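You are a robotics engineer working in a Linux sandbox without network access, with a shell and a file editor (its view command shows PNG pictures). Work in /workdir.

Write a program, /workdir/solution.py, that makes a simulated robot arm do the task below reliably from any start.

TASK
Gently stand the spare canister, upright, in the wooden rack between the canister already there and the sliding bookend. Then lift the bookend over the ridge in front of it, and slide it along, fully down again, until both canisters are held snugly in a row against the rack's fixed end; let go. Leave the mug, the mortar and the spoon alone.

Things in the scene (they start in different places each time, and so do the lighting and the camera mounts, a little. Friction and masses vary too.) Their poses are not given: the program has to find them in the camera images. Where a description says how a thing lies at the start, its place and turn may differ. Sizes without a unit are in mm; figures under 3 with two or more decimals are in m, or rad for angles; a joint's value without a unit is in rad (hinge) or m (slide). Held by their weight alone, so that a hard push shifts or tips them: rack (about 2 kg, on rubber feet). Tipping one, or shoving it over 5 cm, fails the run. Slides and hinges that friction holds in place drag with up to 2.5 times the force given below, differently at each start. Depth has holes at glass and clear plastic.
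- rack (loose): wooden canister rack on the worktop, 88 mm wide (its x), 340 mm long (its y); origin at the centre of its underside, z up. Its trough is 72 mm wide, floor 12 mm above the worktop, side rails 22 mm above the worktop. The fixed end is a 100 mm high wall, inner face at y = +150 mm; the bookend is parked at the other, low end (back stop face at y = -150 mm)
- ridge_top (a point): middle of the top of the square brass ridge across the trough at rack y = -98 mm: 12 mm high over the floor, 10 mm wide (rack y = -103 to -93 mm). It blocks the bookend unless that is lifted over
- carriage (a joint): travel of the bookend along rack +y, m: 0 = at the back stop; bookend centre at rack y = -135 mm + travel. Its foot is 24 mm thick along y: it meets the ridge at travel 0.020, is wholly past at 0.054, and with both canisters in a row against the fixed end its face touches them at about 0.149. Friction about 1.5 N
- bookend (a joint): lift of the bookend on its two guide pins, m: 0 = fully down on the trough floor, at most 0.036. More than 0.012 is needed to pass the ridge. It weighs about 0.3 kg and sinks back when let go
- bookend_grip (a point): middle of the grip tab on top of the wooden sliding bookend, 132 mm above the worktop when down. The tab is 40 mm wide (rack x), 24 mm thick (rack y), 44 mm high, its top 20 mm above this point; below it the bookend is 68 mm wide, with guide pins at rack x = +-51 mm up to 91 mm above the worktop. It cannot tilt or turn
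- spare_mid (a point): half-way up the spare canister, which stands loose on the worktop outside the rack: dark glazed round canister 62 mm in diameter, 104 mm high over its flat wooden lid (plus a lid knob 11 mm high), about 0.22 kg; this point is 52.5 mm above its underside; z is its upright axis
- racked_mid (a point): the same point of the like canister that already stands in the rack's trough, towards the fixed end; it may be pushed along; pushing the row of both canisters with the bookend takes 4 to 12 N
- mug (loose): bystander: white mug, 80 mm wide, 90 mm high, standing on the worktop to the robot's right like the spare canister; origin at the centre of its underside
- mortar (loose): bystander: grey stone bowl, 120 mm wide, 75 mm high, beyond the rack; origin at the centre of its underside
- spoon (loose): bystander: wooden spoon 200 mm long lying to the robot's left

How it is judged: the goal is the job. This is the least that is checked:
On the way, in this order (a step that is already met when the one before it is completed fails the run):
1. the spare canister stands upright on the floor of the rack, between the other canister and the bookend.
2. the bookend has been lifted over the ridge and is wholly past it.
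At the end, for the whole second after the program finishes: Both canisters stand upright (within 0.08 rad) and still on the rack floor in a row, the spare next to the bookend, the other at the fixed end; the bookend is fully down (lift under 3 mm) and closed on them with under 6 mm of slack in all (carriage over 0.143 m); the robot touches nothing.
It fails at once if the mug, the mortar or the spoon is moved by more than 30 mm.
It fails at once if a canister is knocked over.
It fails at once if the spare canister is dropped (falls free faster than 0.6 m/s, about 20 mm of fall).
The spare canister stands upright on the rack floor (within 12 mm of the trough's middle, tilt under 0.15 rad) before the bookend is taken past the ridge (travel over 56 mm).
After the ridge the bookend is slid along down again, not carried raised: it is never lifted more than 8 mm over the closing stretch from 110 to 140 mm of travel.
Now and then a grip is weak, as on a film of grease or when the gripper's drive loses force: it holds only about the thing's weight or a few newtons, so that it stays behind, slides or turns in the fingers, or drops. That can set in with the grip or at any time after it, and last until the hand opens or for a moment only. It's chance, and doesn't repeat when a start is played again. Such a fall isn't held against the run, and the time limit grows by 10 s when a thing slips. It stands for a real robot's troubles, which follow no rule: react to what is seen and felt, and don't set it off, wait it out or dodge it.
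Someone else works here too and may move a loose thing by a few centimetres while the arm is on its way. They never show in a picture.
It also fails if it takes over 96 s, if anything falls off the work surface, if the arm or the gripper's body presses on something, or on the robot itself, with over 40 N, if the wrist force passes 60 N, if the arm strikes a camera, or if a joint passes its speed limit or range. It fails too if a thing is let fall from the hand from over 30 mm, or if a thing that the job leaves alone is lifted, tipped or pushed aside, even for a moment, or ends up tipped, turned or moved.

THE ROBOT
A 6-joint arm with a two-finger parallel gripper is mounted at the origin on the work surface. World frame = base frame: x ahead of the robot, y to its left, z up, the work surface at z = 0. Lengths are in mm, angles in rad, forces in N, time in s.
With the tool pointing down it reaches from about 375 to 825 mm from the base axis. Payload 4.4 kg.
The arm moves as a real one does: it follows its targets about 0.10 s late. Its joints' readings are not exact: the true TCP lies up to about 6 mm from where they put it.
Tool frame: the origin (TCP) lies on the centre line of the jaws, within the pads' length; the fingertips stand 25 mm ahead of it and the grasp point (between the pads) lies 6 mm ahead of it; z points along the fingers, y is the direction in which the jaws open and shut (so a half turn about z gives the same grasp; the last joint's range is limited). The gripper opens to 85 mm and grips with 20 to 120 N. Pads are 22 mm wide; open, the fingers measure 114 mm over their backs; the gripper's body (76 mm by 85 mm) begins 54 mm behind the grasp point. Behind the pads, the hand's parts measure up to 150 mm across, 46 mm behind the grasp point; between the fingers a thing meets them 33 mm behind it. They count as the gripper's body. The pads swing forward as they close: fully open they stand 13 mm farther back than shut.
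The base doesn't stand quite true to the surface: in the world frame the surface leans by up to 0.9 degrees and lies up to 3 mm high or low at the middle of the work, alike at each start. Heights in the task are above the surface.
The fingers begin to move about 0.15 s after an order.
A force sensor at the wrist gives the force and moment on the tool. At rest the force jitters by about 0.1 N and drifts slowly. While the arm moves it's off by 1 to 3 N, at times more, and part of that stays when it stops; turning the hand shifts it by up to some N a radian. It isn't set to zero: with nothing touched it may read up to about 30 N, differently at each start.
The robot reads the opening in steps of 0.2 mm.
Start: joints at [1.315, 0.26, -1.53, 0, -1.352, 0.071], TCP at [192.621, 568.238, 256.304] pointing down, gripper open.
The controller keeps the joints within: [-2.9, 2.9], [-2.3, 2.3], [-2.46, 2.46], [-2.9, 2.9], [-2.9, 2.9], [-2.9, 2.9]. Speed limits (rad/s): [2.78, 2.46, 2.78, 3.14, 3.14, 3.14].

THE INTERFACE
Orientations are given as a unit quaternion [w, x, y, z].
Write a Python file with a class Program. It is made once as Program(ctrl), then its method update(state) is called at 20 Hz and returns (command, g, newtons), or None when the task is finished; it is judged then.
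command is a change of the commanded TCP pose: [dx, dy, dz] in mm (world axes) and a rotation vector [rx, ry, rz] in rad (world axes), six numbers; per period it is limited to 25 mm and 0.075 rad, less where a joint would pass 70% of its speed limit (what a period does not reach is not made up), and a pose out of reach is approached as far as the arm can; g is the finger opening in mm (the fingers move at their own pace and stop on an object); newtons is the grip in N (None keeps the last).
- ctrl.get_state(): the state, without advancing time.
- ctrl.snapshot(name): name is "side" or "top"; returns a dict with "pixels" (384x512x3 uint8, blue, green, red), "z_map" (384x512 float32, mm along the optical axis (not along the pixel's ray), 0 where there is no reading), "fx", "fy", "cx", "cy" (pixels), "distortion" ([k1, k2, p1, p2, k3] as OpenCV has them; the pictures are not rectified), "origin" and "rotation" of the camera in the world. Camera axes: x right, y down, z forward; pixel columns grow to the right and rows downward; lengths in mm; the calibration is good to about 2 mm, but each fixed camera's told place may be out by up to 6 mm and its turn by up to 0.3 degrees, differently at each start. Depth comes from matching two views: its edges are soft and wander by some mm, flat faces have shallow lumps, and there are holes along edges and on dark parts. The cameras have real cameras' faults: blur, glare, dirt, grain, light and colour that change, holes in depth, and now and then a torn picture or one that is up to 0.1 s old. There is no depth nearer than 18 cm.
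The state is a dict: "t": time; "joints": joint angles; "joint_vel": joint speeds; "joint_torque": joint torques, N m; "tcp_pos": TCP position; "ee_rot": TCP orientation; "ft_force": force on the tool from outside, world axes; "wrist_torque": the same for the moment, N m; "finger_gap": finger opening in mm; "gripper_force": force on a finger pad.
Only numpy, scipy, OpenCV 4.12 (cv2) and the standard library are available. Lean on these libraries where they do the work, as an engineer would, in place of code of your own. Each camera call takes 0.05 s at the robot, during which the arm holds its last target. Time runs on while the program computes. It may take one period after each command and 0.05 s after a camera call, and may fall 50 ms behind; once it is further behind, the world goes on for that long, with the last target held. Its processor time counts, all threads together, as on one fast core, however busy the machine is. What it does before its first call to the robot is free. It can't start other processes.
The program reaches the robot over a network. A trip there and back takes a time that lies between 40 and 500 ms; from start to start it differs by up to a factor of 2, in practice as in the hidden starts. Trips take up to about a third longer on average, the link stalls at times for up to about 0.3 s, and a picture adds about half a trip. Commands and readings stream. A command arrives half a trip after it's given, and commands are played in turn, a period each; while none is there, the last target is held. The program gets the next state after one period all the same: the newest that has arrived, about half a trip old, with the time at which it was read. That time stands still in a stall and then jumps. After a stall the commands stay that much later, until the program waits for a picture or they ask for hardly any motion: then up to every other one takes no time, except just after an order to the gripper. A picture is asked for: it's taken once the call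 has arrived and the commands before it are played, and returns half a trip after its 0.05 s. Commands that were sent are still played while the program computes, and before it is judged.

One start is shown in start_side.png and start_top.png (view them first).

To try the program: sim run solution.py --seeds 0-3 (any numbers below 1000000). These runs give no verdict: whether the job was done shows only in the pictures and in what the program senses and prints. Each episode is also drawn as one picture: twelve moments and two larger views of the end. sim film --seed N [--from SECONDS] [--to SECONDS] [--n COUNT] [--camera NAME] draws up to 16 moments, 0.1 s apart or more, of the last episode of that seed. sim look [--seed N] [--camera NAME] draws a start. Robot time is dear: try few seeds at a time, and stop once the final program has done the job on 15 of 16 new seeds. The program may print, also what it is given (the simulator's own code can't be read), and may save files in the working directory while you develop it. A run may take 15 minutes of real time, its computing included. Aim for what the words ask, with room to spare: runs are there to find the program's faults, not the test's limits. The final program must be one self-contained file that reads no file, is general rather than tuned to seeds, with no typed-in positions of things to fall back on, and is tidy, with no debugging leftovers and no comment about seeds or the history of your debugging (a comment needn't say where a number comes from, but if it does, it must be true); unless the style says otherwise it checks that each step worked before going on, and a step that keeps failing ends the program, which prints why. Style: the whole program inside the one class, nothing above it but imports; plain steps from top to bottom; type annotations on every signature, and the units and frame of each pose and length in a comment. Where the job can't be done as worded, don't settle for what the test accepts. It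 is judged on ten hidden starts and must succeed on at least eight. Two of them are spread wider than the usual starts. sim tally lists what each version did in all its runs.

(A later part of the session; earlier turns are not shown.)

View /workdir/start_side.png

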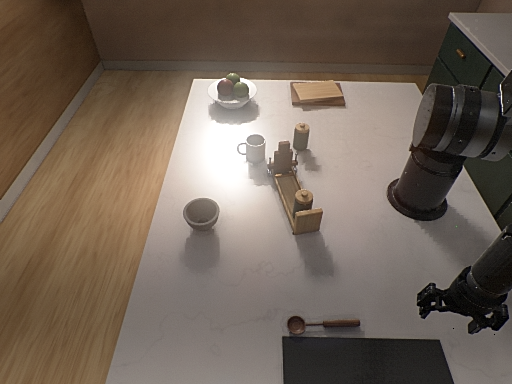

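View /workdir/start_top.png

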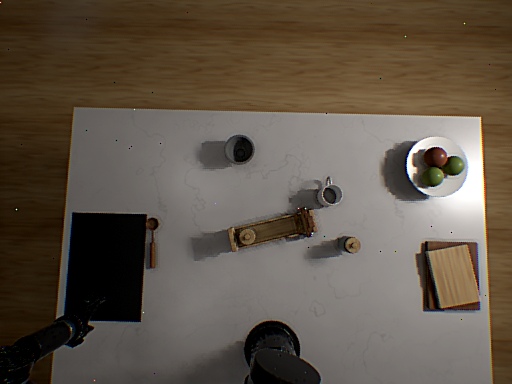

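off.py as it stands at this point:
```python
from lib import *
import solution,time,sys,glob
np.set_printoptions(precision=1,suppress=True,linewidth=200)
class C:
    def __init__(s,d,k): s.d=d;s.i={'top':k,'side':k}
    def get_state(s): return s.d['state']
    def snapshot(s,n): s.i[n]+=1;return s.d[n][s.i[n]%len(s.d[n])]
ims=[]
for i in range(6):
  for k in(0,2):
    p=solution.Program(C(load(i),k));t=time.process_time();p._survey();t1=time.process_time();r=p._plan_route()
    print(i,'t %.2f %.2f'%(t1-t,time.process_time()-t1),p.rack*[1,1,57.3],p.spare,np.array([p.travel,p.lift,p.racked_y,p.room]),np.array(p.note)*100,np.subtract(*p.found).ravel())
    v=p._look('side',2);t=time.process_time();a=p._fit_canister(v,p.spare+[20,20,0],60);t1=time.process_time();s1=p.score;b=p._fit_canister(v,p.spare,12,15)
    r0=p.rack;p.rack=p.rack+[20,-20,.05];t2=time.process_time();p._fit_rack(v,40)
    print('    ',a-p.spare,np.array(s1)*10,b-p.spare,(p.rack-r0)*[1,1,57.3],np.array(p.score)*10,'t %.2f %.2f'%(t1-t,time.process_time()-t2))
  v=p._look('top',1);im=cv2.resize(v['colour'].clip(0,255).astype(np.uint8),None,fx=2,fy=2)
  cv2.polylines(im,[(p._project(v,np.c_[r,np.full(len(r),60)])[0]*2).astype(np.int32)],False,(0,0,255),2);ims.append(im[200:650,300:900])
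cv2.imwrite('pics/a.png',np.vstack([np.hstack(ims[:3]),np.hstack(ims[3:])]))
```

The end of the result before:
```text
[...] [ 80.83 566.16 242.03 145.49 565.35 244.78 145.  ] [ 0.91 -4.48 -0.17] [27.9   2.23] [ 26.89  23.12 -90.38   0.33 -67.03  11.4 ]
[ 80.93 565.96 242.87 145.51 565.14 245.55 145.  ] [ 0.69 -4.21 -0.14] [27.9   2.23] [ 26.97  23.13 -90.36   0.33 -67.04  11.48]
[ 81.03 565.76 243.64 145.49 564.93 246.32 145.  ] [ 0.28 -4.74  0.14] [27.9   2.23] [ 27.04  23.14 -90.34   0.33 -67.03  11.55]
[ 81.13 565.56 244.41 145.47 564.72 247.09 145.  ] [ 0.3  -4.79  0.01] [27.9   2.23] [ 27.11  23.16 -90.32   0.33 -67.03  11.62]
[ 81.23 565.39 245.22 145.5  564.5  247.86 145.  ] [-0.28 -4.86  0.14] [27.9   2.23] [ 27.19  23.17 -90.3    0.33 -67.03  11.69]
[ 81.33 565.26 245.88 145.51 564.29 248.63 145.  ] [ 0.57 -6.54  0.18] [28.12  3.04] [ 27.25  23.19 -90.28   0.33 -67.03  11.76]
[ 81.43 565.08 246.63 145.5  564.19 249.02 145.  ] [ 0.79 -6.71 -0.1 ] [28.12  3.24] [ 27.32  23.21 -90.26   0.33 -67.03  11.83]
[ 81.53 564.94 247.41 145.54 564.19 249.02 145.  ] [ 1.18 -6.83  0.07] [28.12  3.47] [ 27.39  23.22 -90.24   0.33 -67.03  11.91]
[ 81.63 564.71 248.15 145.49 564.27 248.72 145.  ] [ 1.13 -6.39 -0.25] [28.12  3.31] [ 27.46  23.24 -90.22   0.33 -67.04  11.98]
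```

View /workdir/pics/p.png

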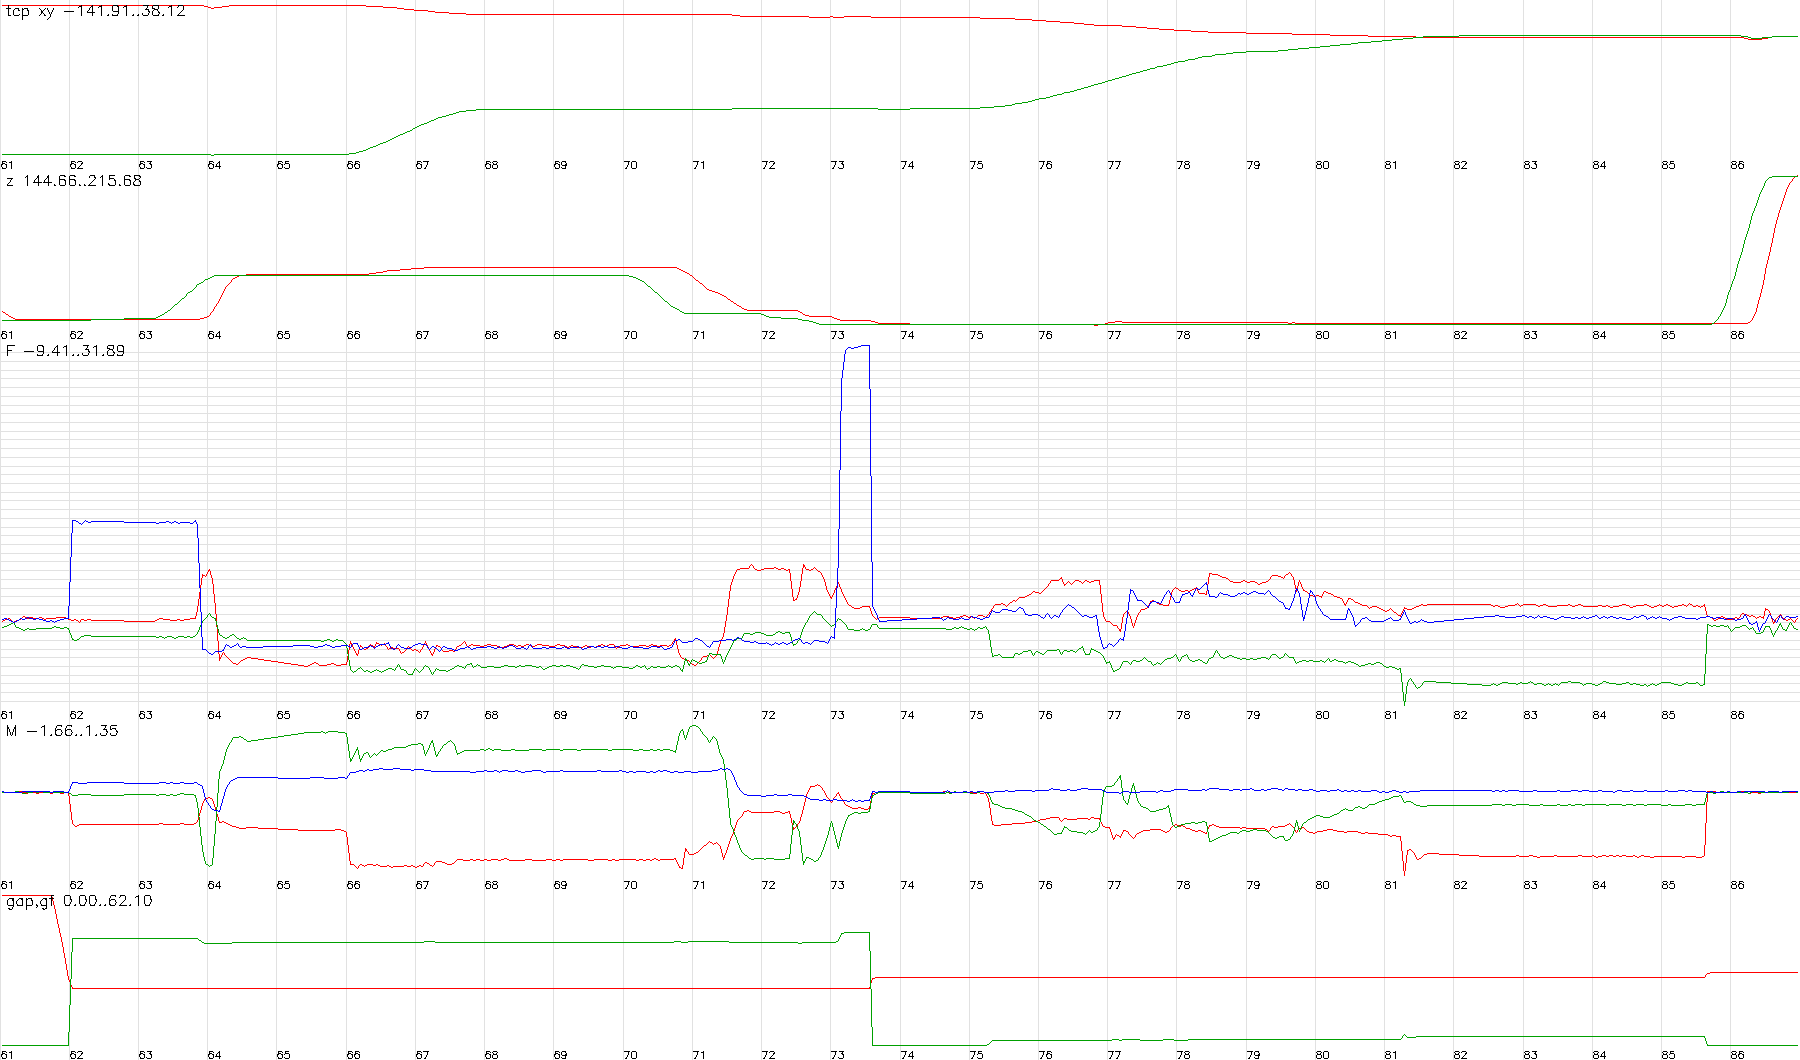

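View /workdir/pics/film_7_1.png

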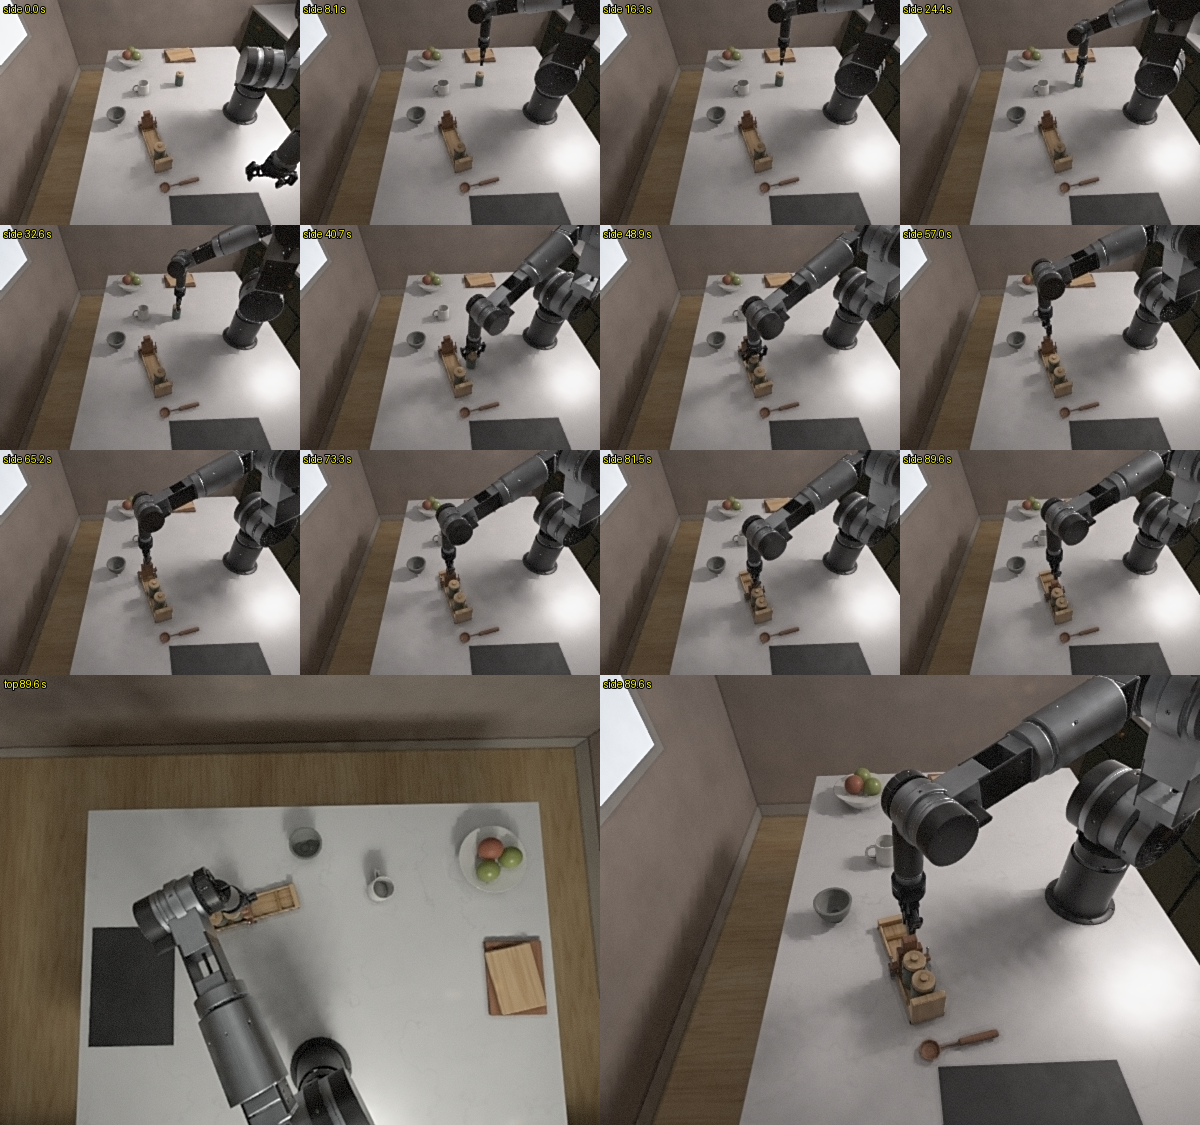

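```bash
cd /workdir; python3 - <<'E'
import pickle,numpy as np,cv2
d=pickle.load(open('logs/48405.pkl','rb'));S=[s for s in d['shots'] if s[0]=='side']
print([round(s[1],1) for s in S])
T=[]
for i in (0,-11,-9,-7,-5,-3,-1):
    im=cv2.resize(S[i][2]['pixels'][170:305,228:305],None,fx=6,fy=6,interpolation=cv2.INTER_CUBIC);im[::60,::3]=(0,0,255);im[::3,::60]=(0,0,255);cv2.putText(im,'%.1f'%S[i][1],(5,20),0,.7,0);T.append(im)
T.append(T[0]*0)
cv2.imwrite('pics/a.png',np.vstack([np.hstack(T[:4]),np.hstack(T[4:])]))
E
```

View /workdir/pics/a.png

```text
[1.5, 1.9, 2.3, 9.6, 10.0, 19.7, 20.1, 23.5, 23.9, 25.2, 25.6, 27.9, 28.3, 40.9, 41.3, 43.3, 43.7, 44.1, 50.8, 51.2, 58.4, 58.8, 62.8, 63.2, 65.0, 65.4, 74.1, 74.5, 82.0, 82.5, 87.6, 88.0]
```

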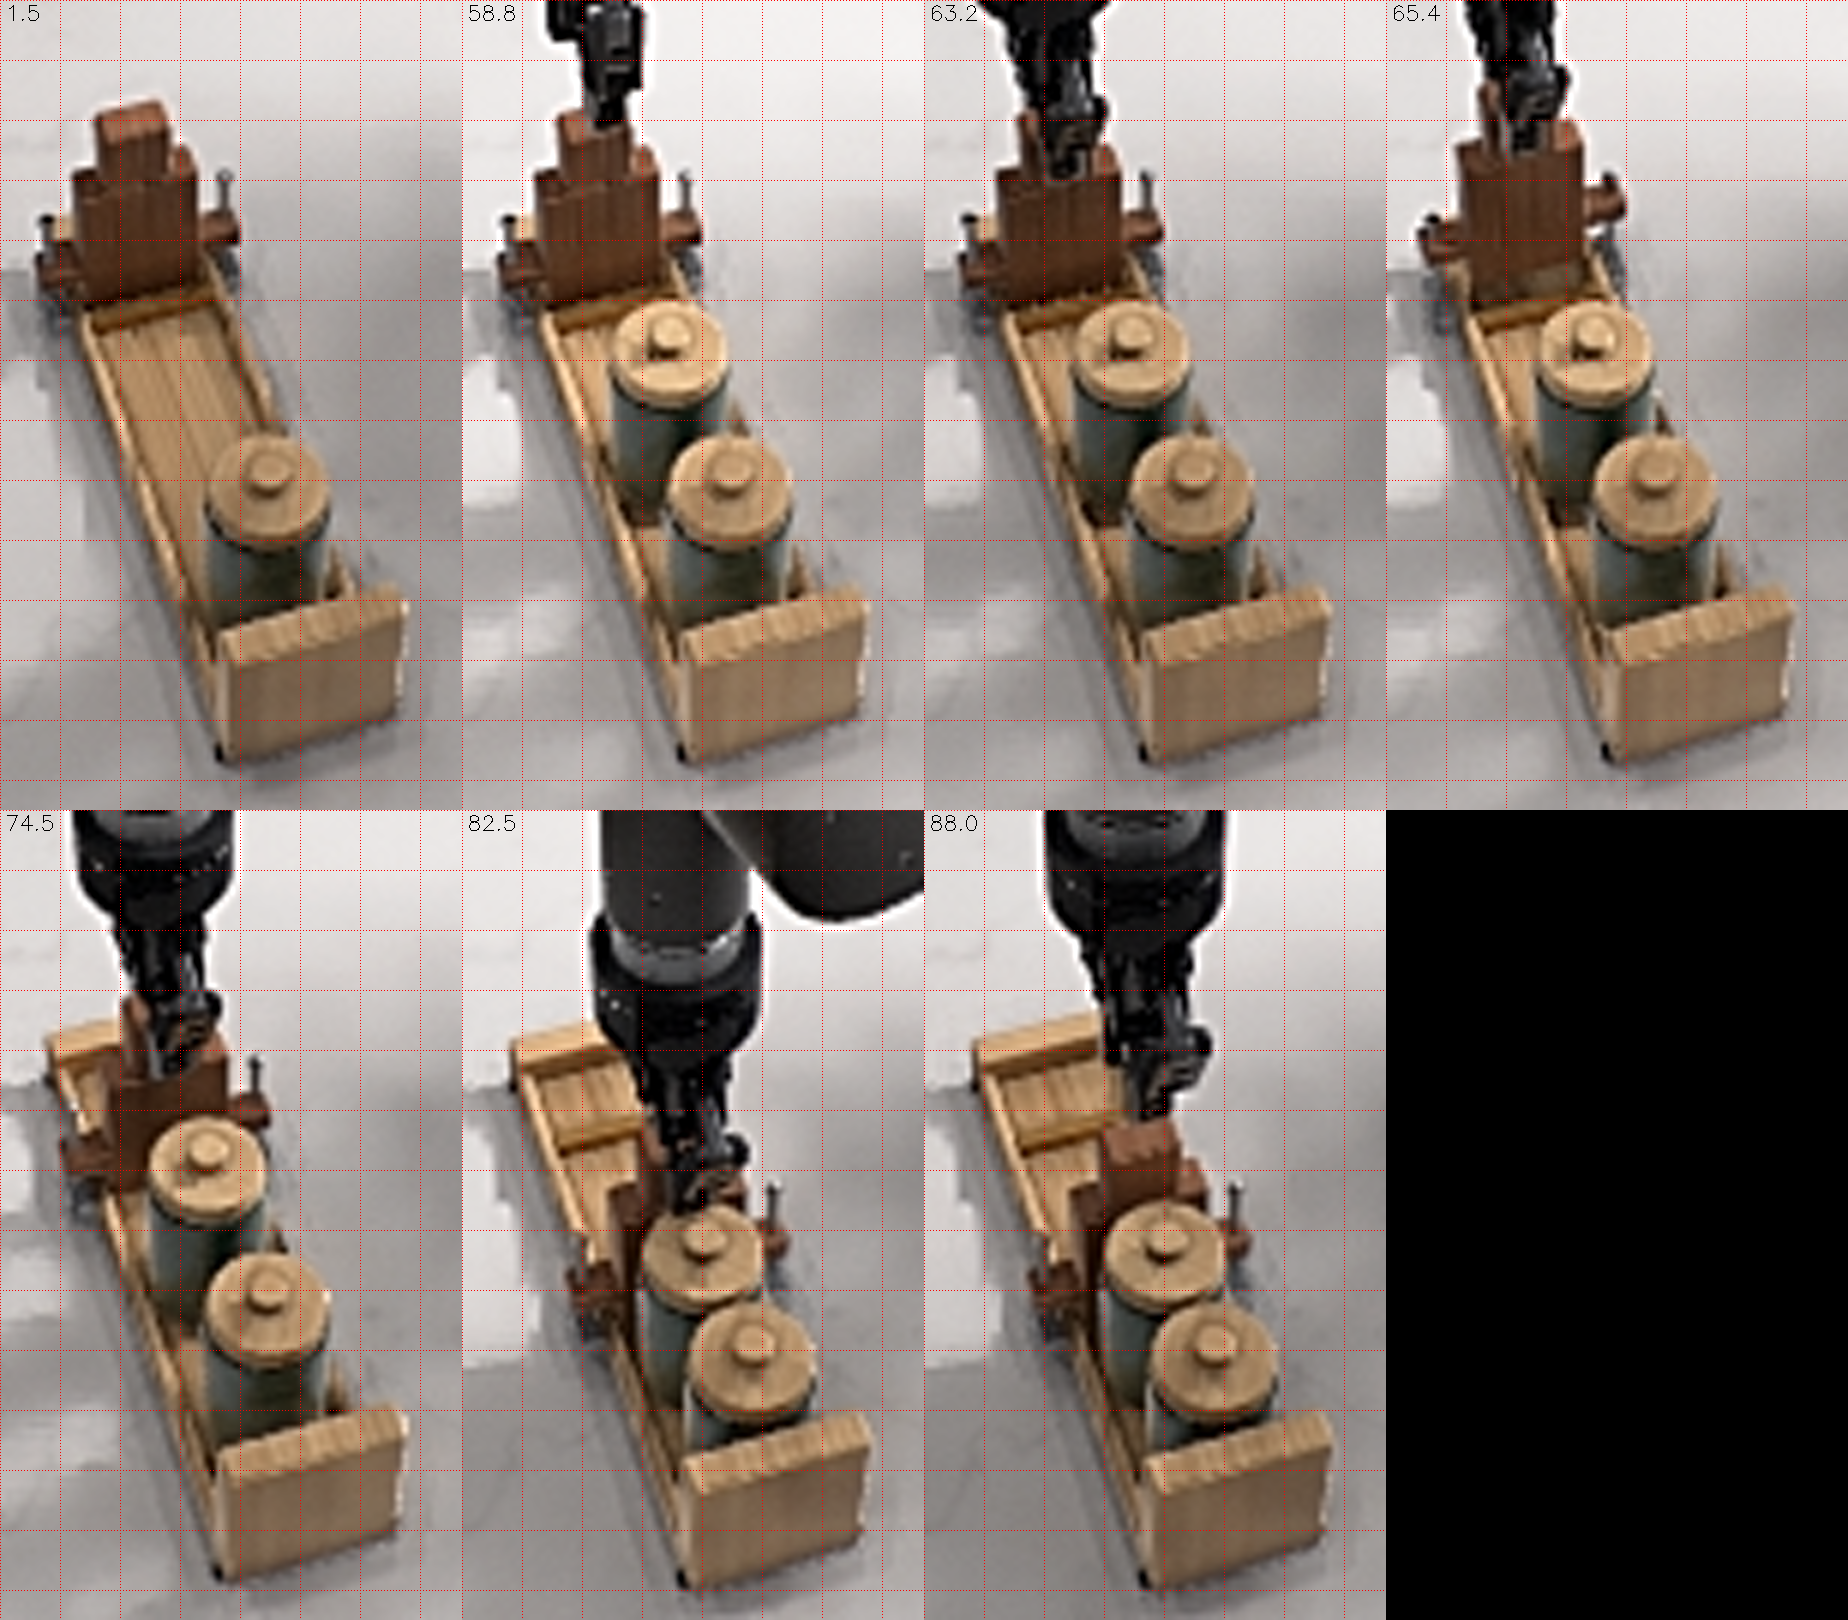

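```bash
cd /workdir; cat > hand.py <<'E'
import pickle,numpy as np,cv2,solution,sys
class C:
    def __init__(s,d): s.d=d;s.i=-1
    def get_state(s): return s.d['state']
    def snapshot(s,n): s.i+=1;assert s.d['shots'][s.i][0]==n;return s.d['shots'][s.i][2]
d=pickle.load(open('logs/48405.pkl','rb'));c=C(d);p=solution.Program(c);p._survey();L=d['L'];T=[];U=[];W=[]
for k in(6,12,16,23):
    c.i=k-1;t=d['shots'][k][1];v=p._look('side',2);r=L[np.searchsorted(L[:,0],t)];tcp=r[1:4]
    px=p._project(v,tcp[None]+[0,0,120])[0][0];M=np.array([[6,0,230-6*px[0]],[0,6,330-6*px[1]]])
    im=cv2.warpAffine((v['colour'].clip(0,255)/255)**.7*255,M,(460,660),flags=cv2.INTER_CUBIC).clip(0,255).astype(np.uint8)
    for z in range(-50,350,50):
        q=M@np.r_[p._project(v,tcp[None]+[0,0,z])[0][0],1];cv2.circle(im,q.astype(int),2,(0,0,255),-1);cv2.putText(im,str(z),q.astype(int),0,.4,(0,255,0))
    z0=p._project(v,tcp[None]+[0,0,120])[1][0]
    h=cv2.applyColorMap(np.clip(np.nan_to_num(v['depth']-z0)*.8+128,0,255).astype(np.uint8),cv2.COLORMAP_TURBO);h[np.isnan(v['depth'])]=0
    T.append(im);U.append(cv2.warpAffine(h,M,(460,660),flags=0))
    P=p._cloud(v)-tcp;e=v['origin']-tcp;e[2]=0;e/=np.linalg.norm(e);a=P@e;b=P@[-e[1],e[0],0];o=np.full((660,460,3),255,np.uint8)
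    for x,z in np.c_[a,P[:,2]][(abs(b)<15)&(abs(a)<110)]:cv2.circle(o,(int(230+2*x),int(640-2*z)),1,0,-1)
    o[40::100]=(0,0,255);o[:,30::100]=(0,0,255);W.append(o)
cv2.imwrite('pics/a.png',np.vstack([np.hstack(T),np.hstack(U),np.hstack(W)]))
E
python3 hand.py
```

View /workdir/pics/a.png

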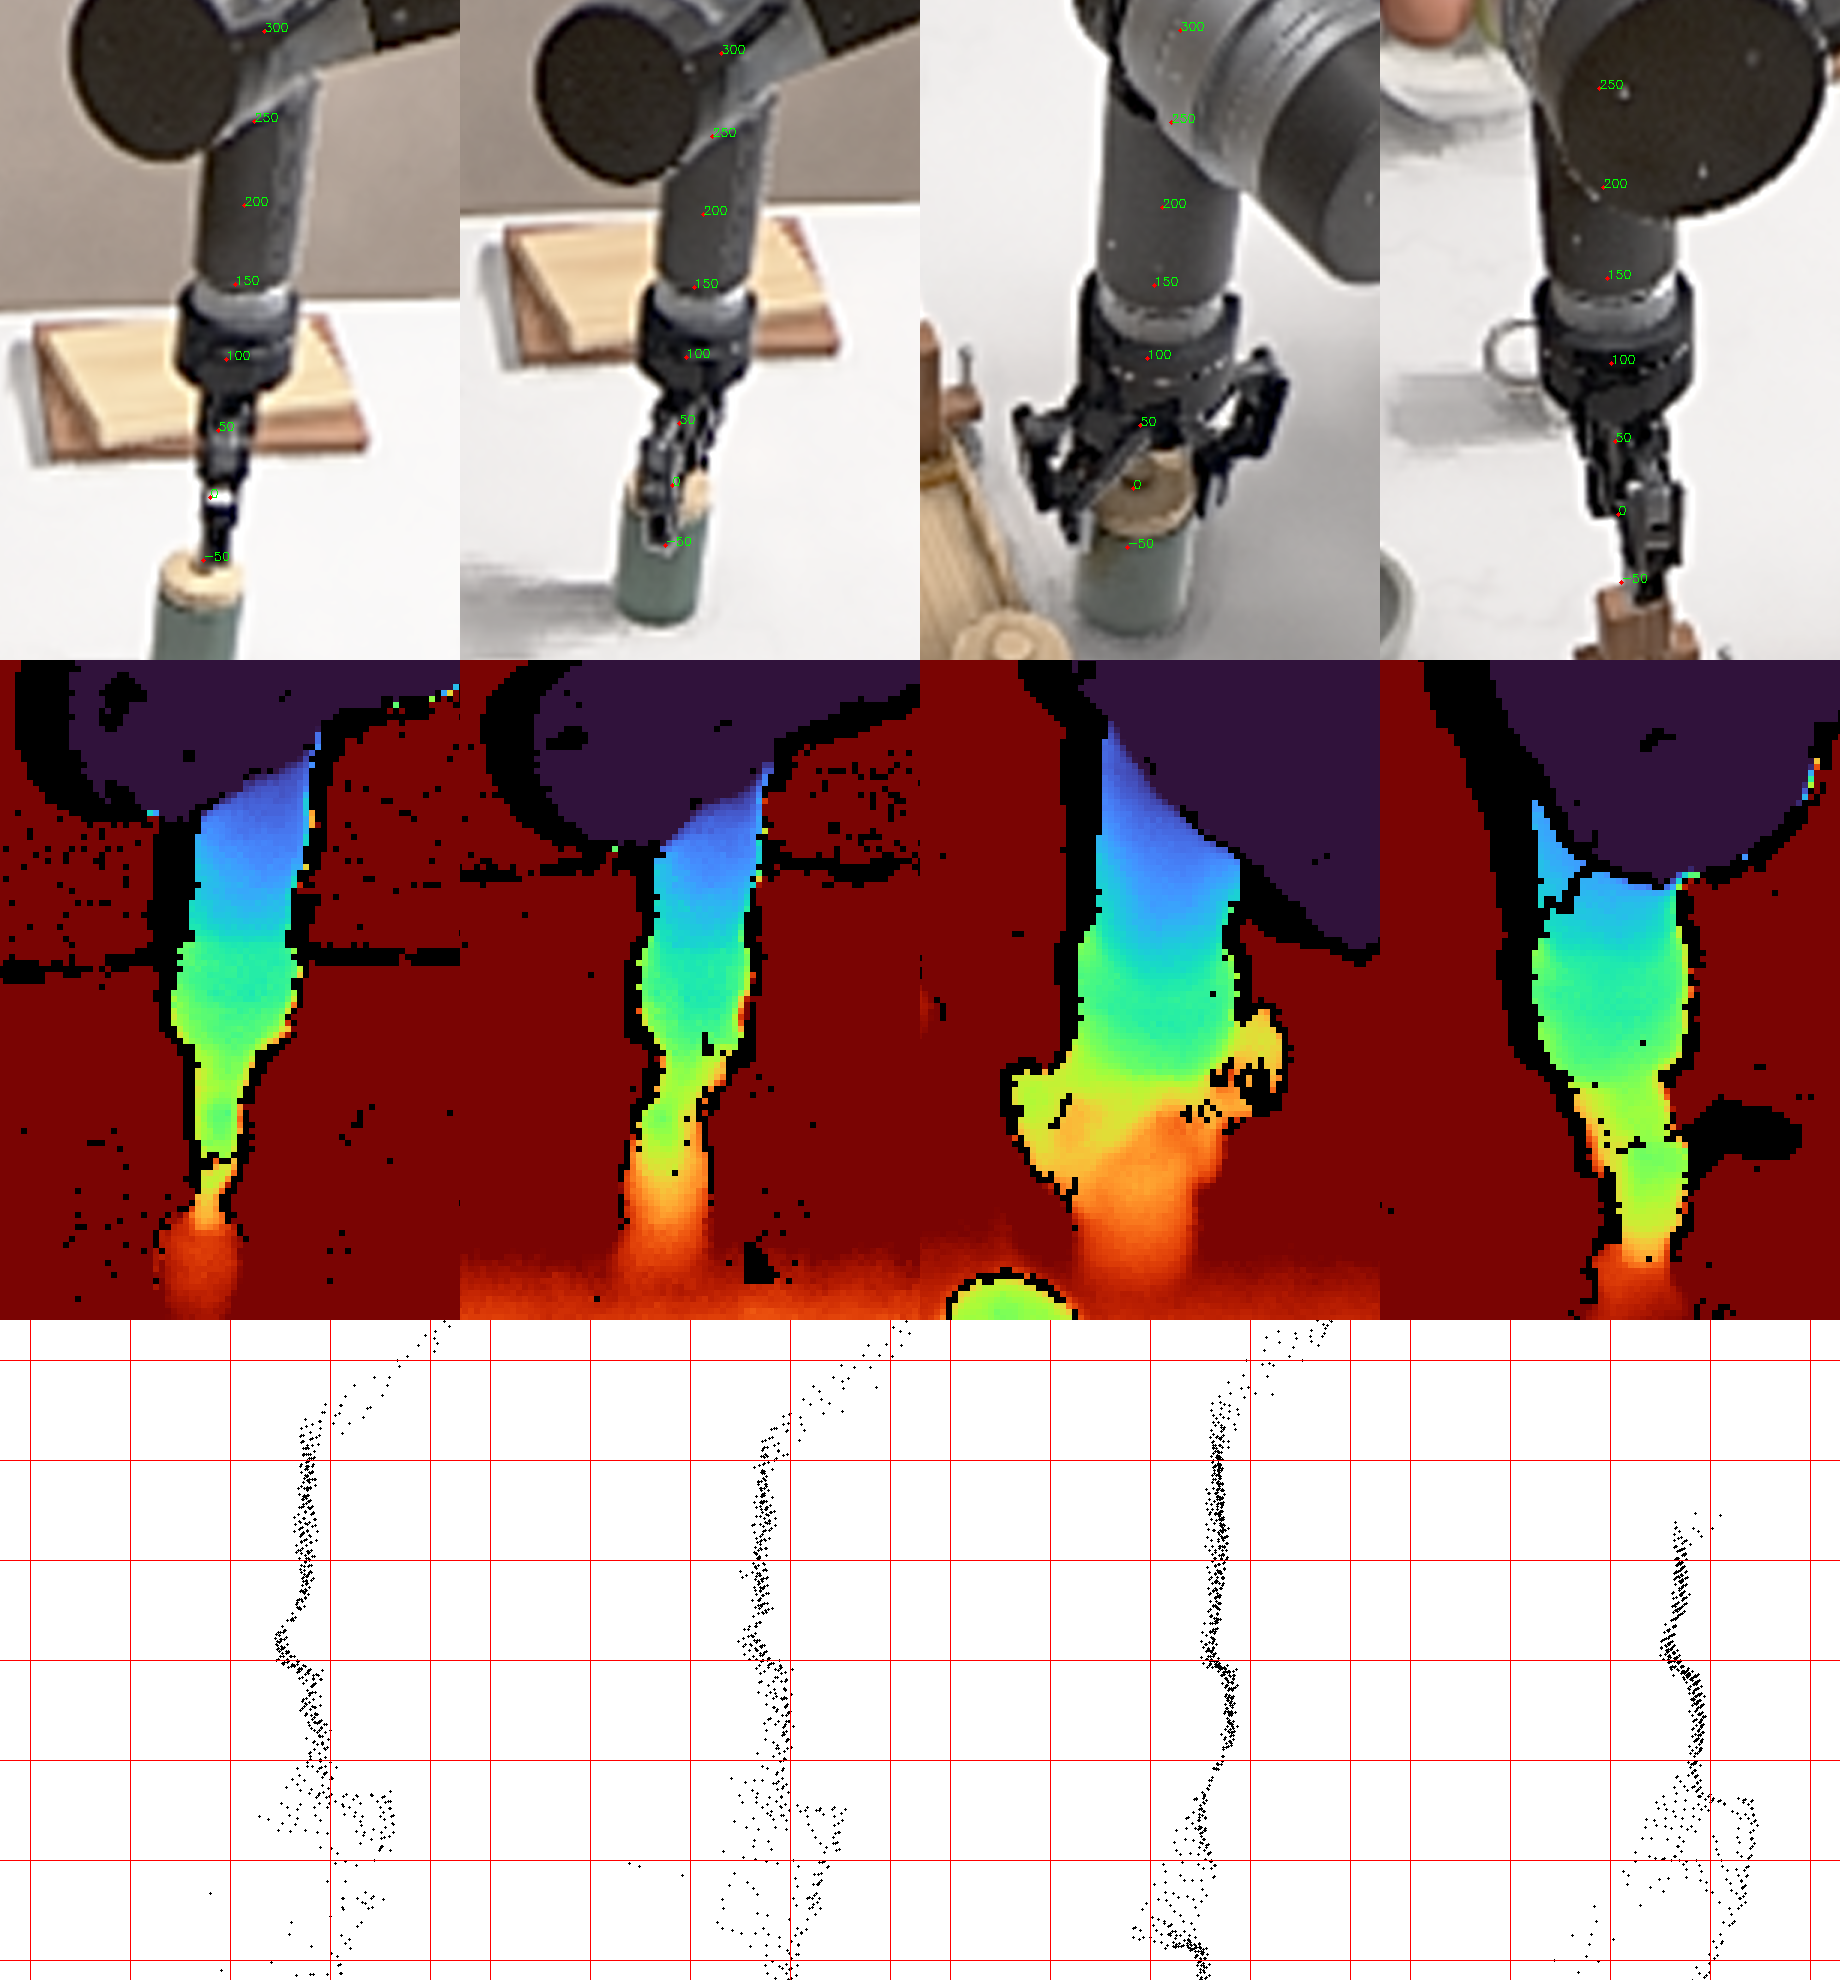

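```bash
cd /workdir; cat > hand2.py <<'E'
import pickle,numpy as np,cv2,solution,sys
np.set_printoptions(precision=1,suppress=True,linewidth=200)
class C:
    def __init__(s,d): s.d=d;s.i=-1
    def get_state(s): return s.d['state']
    def snapshot(s,n): s.i+=1;assert s.d['shots'][s.i][0]==n;return s.d['shots'][s.i][2]
d=pickle.load(open('logs/48405.pkl','rb'));c=C(d);p=solution.Program(c);p._survey();L=d['L']
for k in(6,8,10,12,14,16,18,21,23,25,27,29,31,33):
    c.i=k-1;t=d['shots'][k][1];v=p._look('side',2);r=L[np.searchsorted(L[:,0],t)];tcp=r[1:4]
    e=v['origin']-tcp;h=np.arctan2(e[1],e[0])
    def ring(a,z,R):
        a,z=np.broadcast_arrays(h+np.asarray(a),z);return np.stack([R*np.cos(a),R*np.sin(a),z],-1).reshape(-1,3)
    out=[]
    for z,Rs in((np.arange(170,220,3.),np.arange(28,38,.5)),(np.arange(110,145,3.),np.arange(34,42,.5))):
        res=[]
        for R in Rs:
            E=np.vstack([ring(-1.54,z,R),ring(1.54,z,R)]);m,s=p._fit(v,E+tcp,np.tile(p.UP,(len(E),1)),ring(np.linspace(-.6,.6,5)[:,None],z[::2]+(8 if z[0]>150 else 0),R-1)+tcp,lambda a,b:a+b[:,None],(24,24,0));res.append((s[0],R,m))
        b=max(res,key=lambda x:x[0]);out+=[b[1],b[2][:2]]
        if z[0]>150:m0=b[2]
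    zs=np.arange(130,190,1.);pr=[cv2.remap(v['colour'].mean(2),p._project(v,ring(np.linspace(-.7,.7,15),z,32)+tcp+m0)[0][None],None,cv2.INTER_CUBIC).mean() for z in zs];g=np.gradient(pr)
    can=p._fit_canister(v,np.r_[tcp[:2],0 if k<16 else tcp[2]-98],20) if 10<k<22 else tcp
    print('%.1f'%t,out,zs[g.argmax()],zs[g.argmin()],'can',(can-tcp)[:2],'jaw',np.array([np.cos(r[7]),np.sin(r[7])]))
E
python3 hand2.py
```

```text
9.6 [np.float64(28.5), array([ 0., 12.]), np.float64(36.0), array([-2.,  8.])] 151.0 168.0 can [0. 0.] jaw [-0.2 -1. ]
19.7 [np.float64(28.5), array([ 0., 12.]), np.float64(35.5), array([-1.5, 10. ])] 152.0 167.0 can [0. 0.] jaw [-0.4 -0.9]
23.5 [np.float64(29.0), array([-1.,  9.]), np.float64(36.5), array([-1. , 11.5])] 151.0 168.0 can [0. 0.] jaw [-0.4 -0.9]
25.2 [np.float64(29.0), array([-0.5, 10. ]), np.float64(36.5), array([-2. ,  8.5])] 152.0 169.0 can [ 4.5 11. ] jaw [-0.4 -0.9]
27.9 [np.float64(29.0), array([-1.5,  8. ]), np.float64(36.5), array([-2.,  9.])] 149.0 166.0 can [ 4.5 10.5] jaw [-0.4 -0.9]
40.9 [np.float64(30.0), array([-1.5,  6.5]), np.float64(36.5), array([-2.,  6.])] 154.0 175.0 can [-4.   2.5] jaw [-1.  -0.3]
43.3 [np.float64(30.0), array([-2. ,  7.5]), np.float64(36.0), array([-2.5,  7.5])] 153.0 130.0 can [-4.5  2.5] jaw [-1.  -0.3]
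50.8 [np.float64(32.0), array([-4.5,  6. ]), np.float64(36.0), array([-3.,  7.])] 151.0 174.0 can [0.  2.5] jaw [-1.  -0.3]
58.4 [np.float64(29.5), array([-1.5,  9. ]), np.float64(36.0), array([-2.,  9.])] 152.0 173.0 can [0. 0.] jaw [ 0.3 -1. ]
62.8 [np.float64(29.5), array([-2., 12.]), np.float64(36.0), array([-2.5, 10. ])] 155.0 170.0 can [0. 0.] jaw [ 0.3 -1. ]
65.0 [np.float64(29.5), array([-2., 11.]), np.float64(36.0), array([-2.5,  8.5])] 154.0 176.0 can [0. 0.] jaw [ 0.3 -1. ]
74.1 [np.float64(28.5), array([-1.5, 11.5]), np.float64(36.0), array([-2.5,  9.5])] 156.0 178.0 can [0. 0.] jaw [ 0.3 -1. ]
82.0 [np.float64(29.5), array([-1.5,  8.5]), np.float64(36.0), array([-2.5,  8. ])] 154.0 176.0 can [0. 0.] jaw [ 0.3 -1. ]
Traceback (most recent call last):
  File "/workdir/hand2.py", line 9, in <module>
    c.i=k-1;t=d['shots'][k][1];v=p._look('side',2);r=L[np.searchsorted(L[:,0],t)];tcp=r[1:4]
                                                     ~^^^^^^^^^^^^^^^^^^^^^^^^^^^
IndexError: index 1428 is out of bounds for axis 0 with size 1428
```

```bash
cd /workdir; cat > h3.py <<'E'
exec(open('hand2.py').read().split('for k in')[0])
T=[]
for k,g in((16,None),(18,None),(21,None),(23,[0,10,12]),(23,[0,95,12]),(33,[0,57,12]),(33,[0,119,12])):
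    c.i=k-1;t=d['shots'][k][1];v=p._look('side',2);r=L[min(len(L)-1,np.searchsorted(L[:,0],t))];tcp=r[1:4]
    if k==33:p.travel=149
    p._fit_rack(v,8)
    g=tcp-[0,0,96.3] if g is None else p._from_rack(np.array(g,float))
    a=p._fit_canister(v,g,16);q=p._project(v,p.drawn)[0];b=p._fit_canister(v,g,16,12)
    print(t,p.rack*[1,1,57],p._to_rack(a),p._to_rack(b),p._to_rack(tcp))
    cc=q.mean(0);M=np.array([[10,0,230-10*cc[0]],[0,10,300-10*cc[1]]]);o=cv2.warpAffine(v['colour'],M,(460,600),flags=cv2.INTER_CUBIC).clip(0,255).astype(np.uint8)
    for x in q@M[:,:2].T+M[:,2]:cv2.circle(o,x.astype(int),1,(0,0,255),-1)
    T.append(o)
T.append(T[0]*0);cv2.imwrite('pics/a.png',np.vstack([np.hstack(T[:4]),np.hstack(T[4:])]))
E
python3 h3.py
```

View /workdir/pics/a.png

```text
40.8583 [565.1 232.2  15.3] [-102.8    6.1    1. ] [-103.3    6.3   -2. ] [-99.6   2.7  97.3]
43.3 [565.1 232.2  15.3] [-103.     5.8   32.5] [-103.5    5.9   29.5] [-99.5   1.7 128.8]
50.775 [564.1 231.7  14.9] [ 5.7  9.2 12. ] [ 5.7  9.2 10.5] [  5.    6.8 108.3]
58.375 [565.1 231.7  15.3] [ 3.4  9.1 12. ] [ 2.9  9.2 14. ] [   3.9 -131.3  200.5]
58.375 [565.1 231.7  15.3] [-0.1 94.5 12. ] [ 0.  95.  12.5] [   3.9 -131.3  200.5]
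87.6 [563.1 239.7  14.5] [ 3.6 57.1 12. ] [ 3.8 57.6 13. ] [  3.9   7.3 216.2]
87.6 [563.1 239.7  14.5] [  0.3 120.   12. ] [  0.4 120.5  13. ] [  3.9   7.3 216.2]
```

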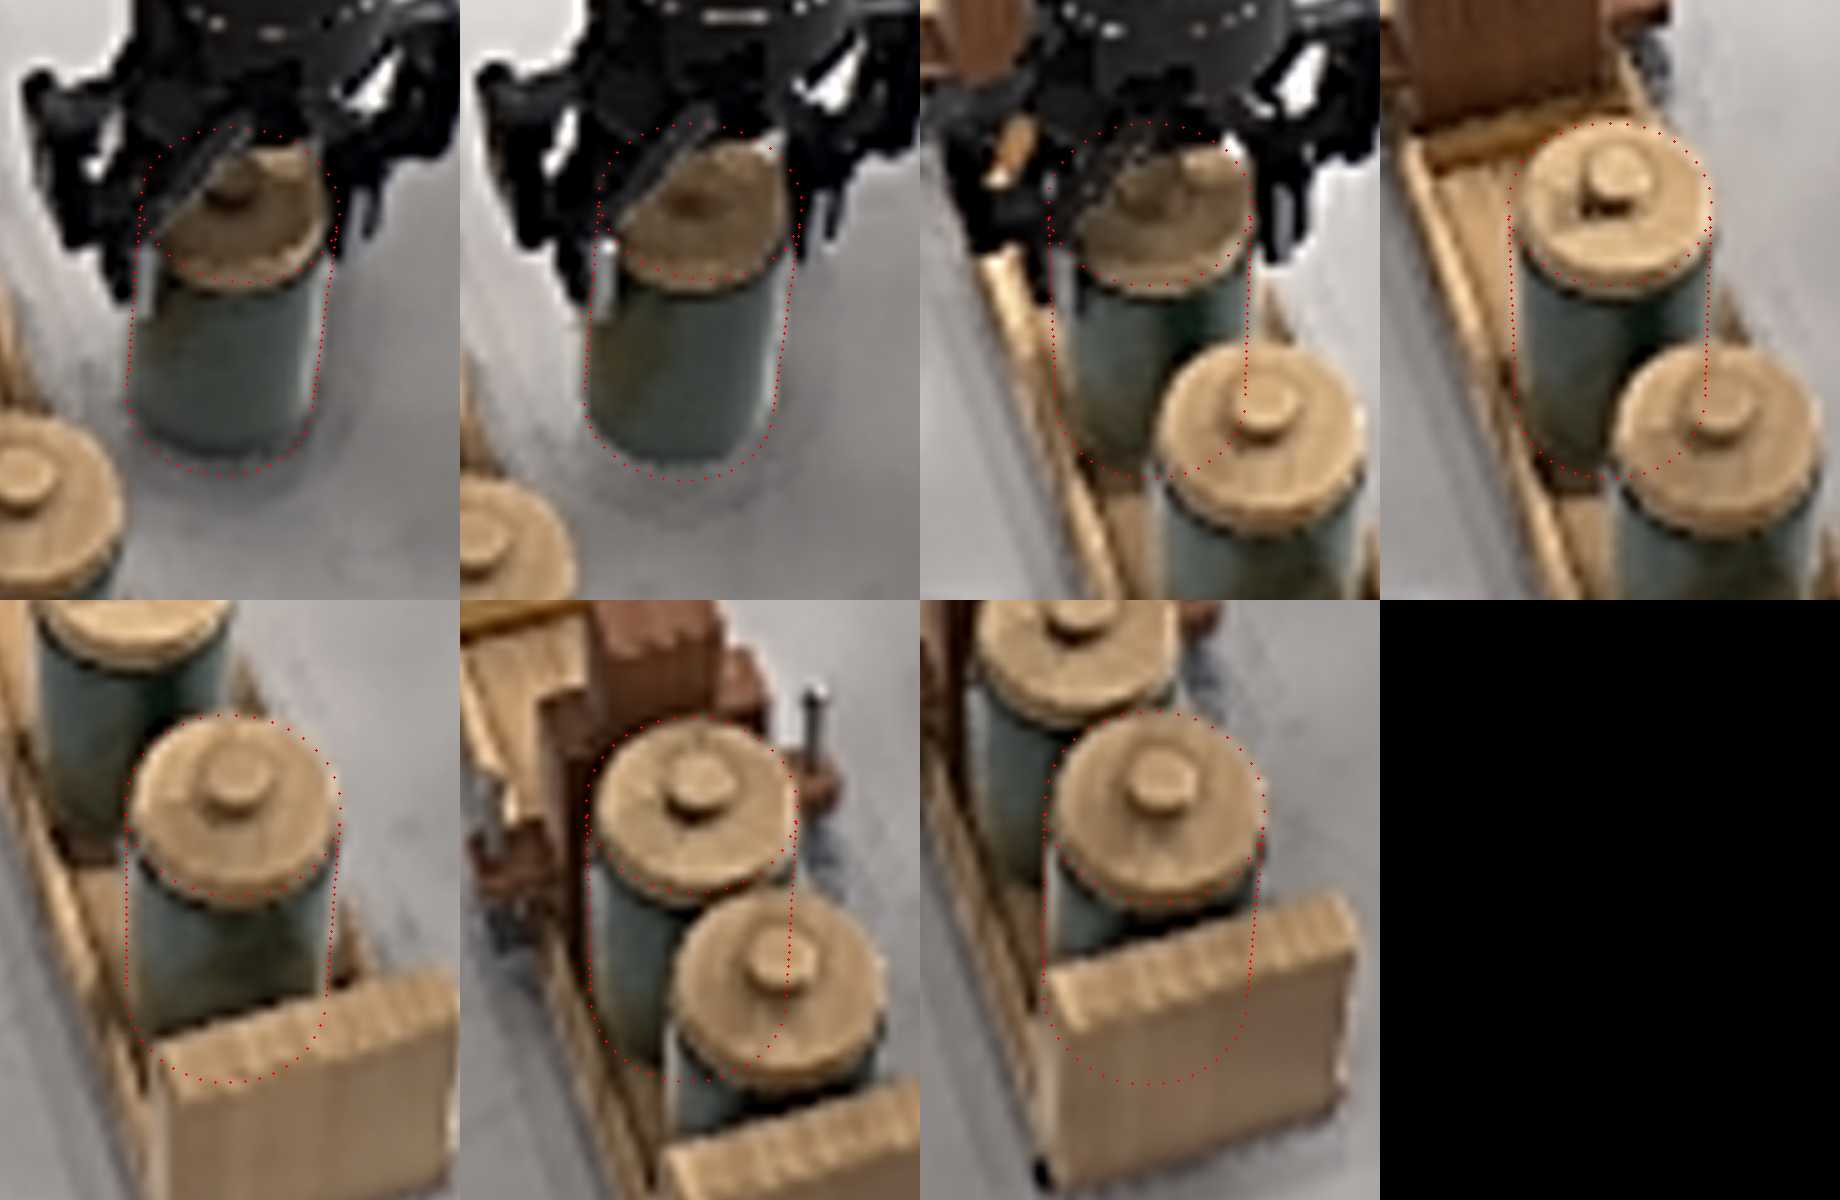

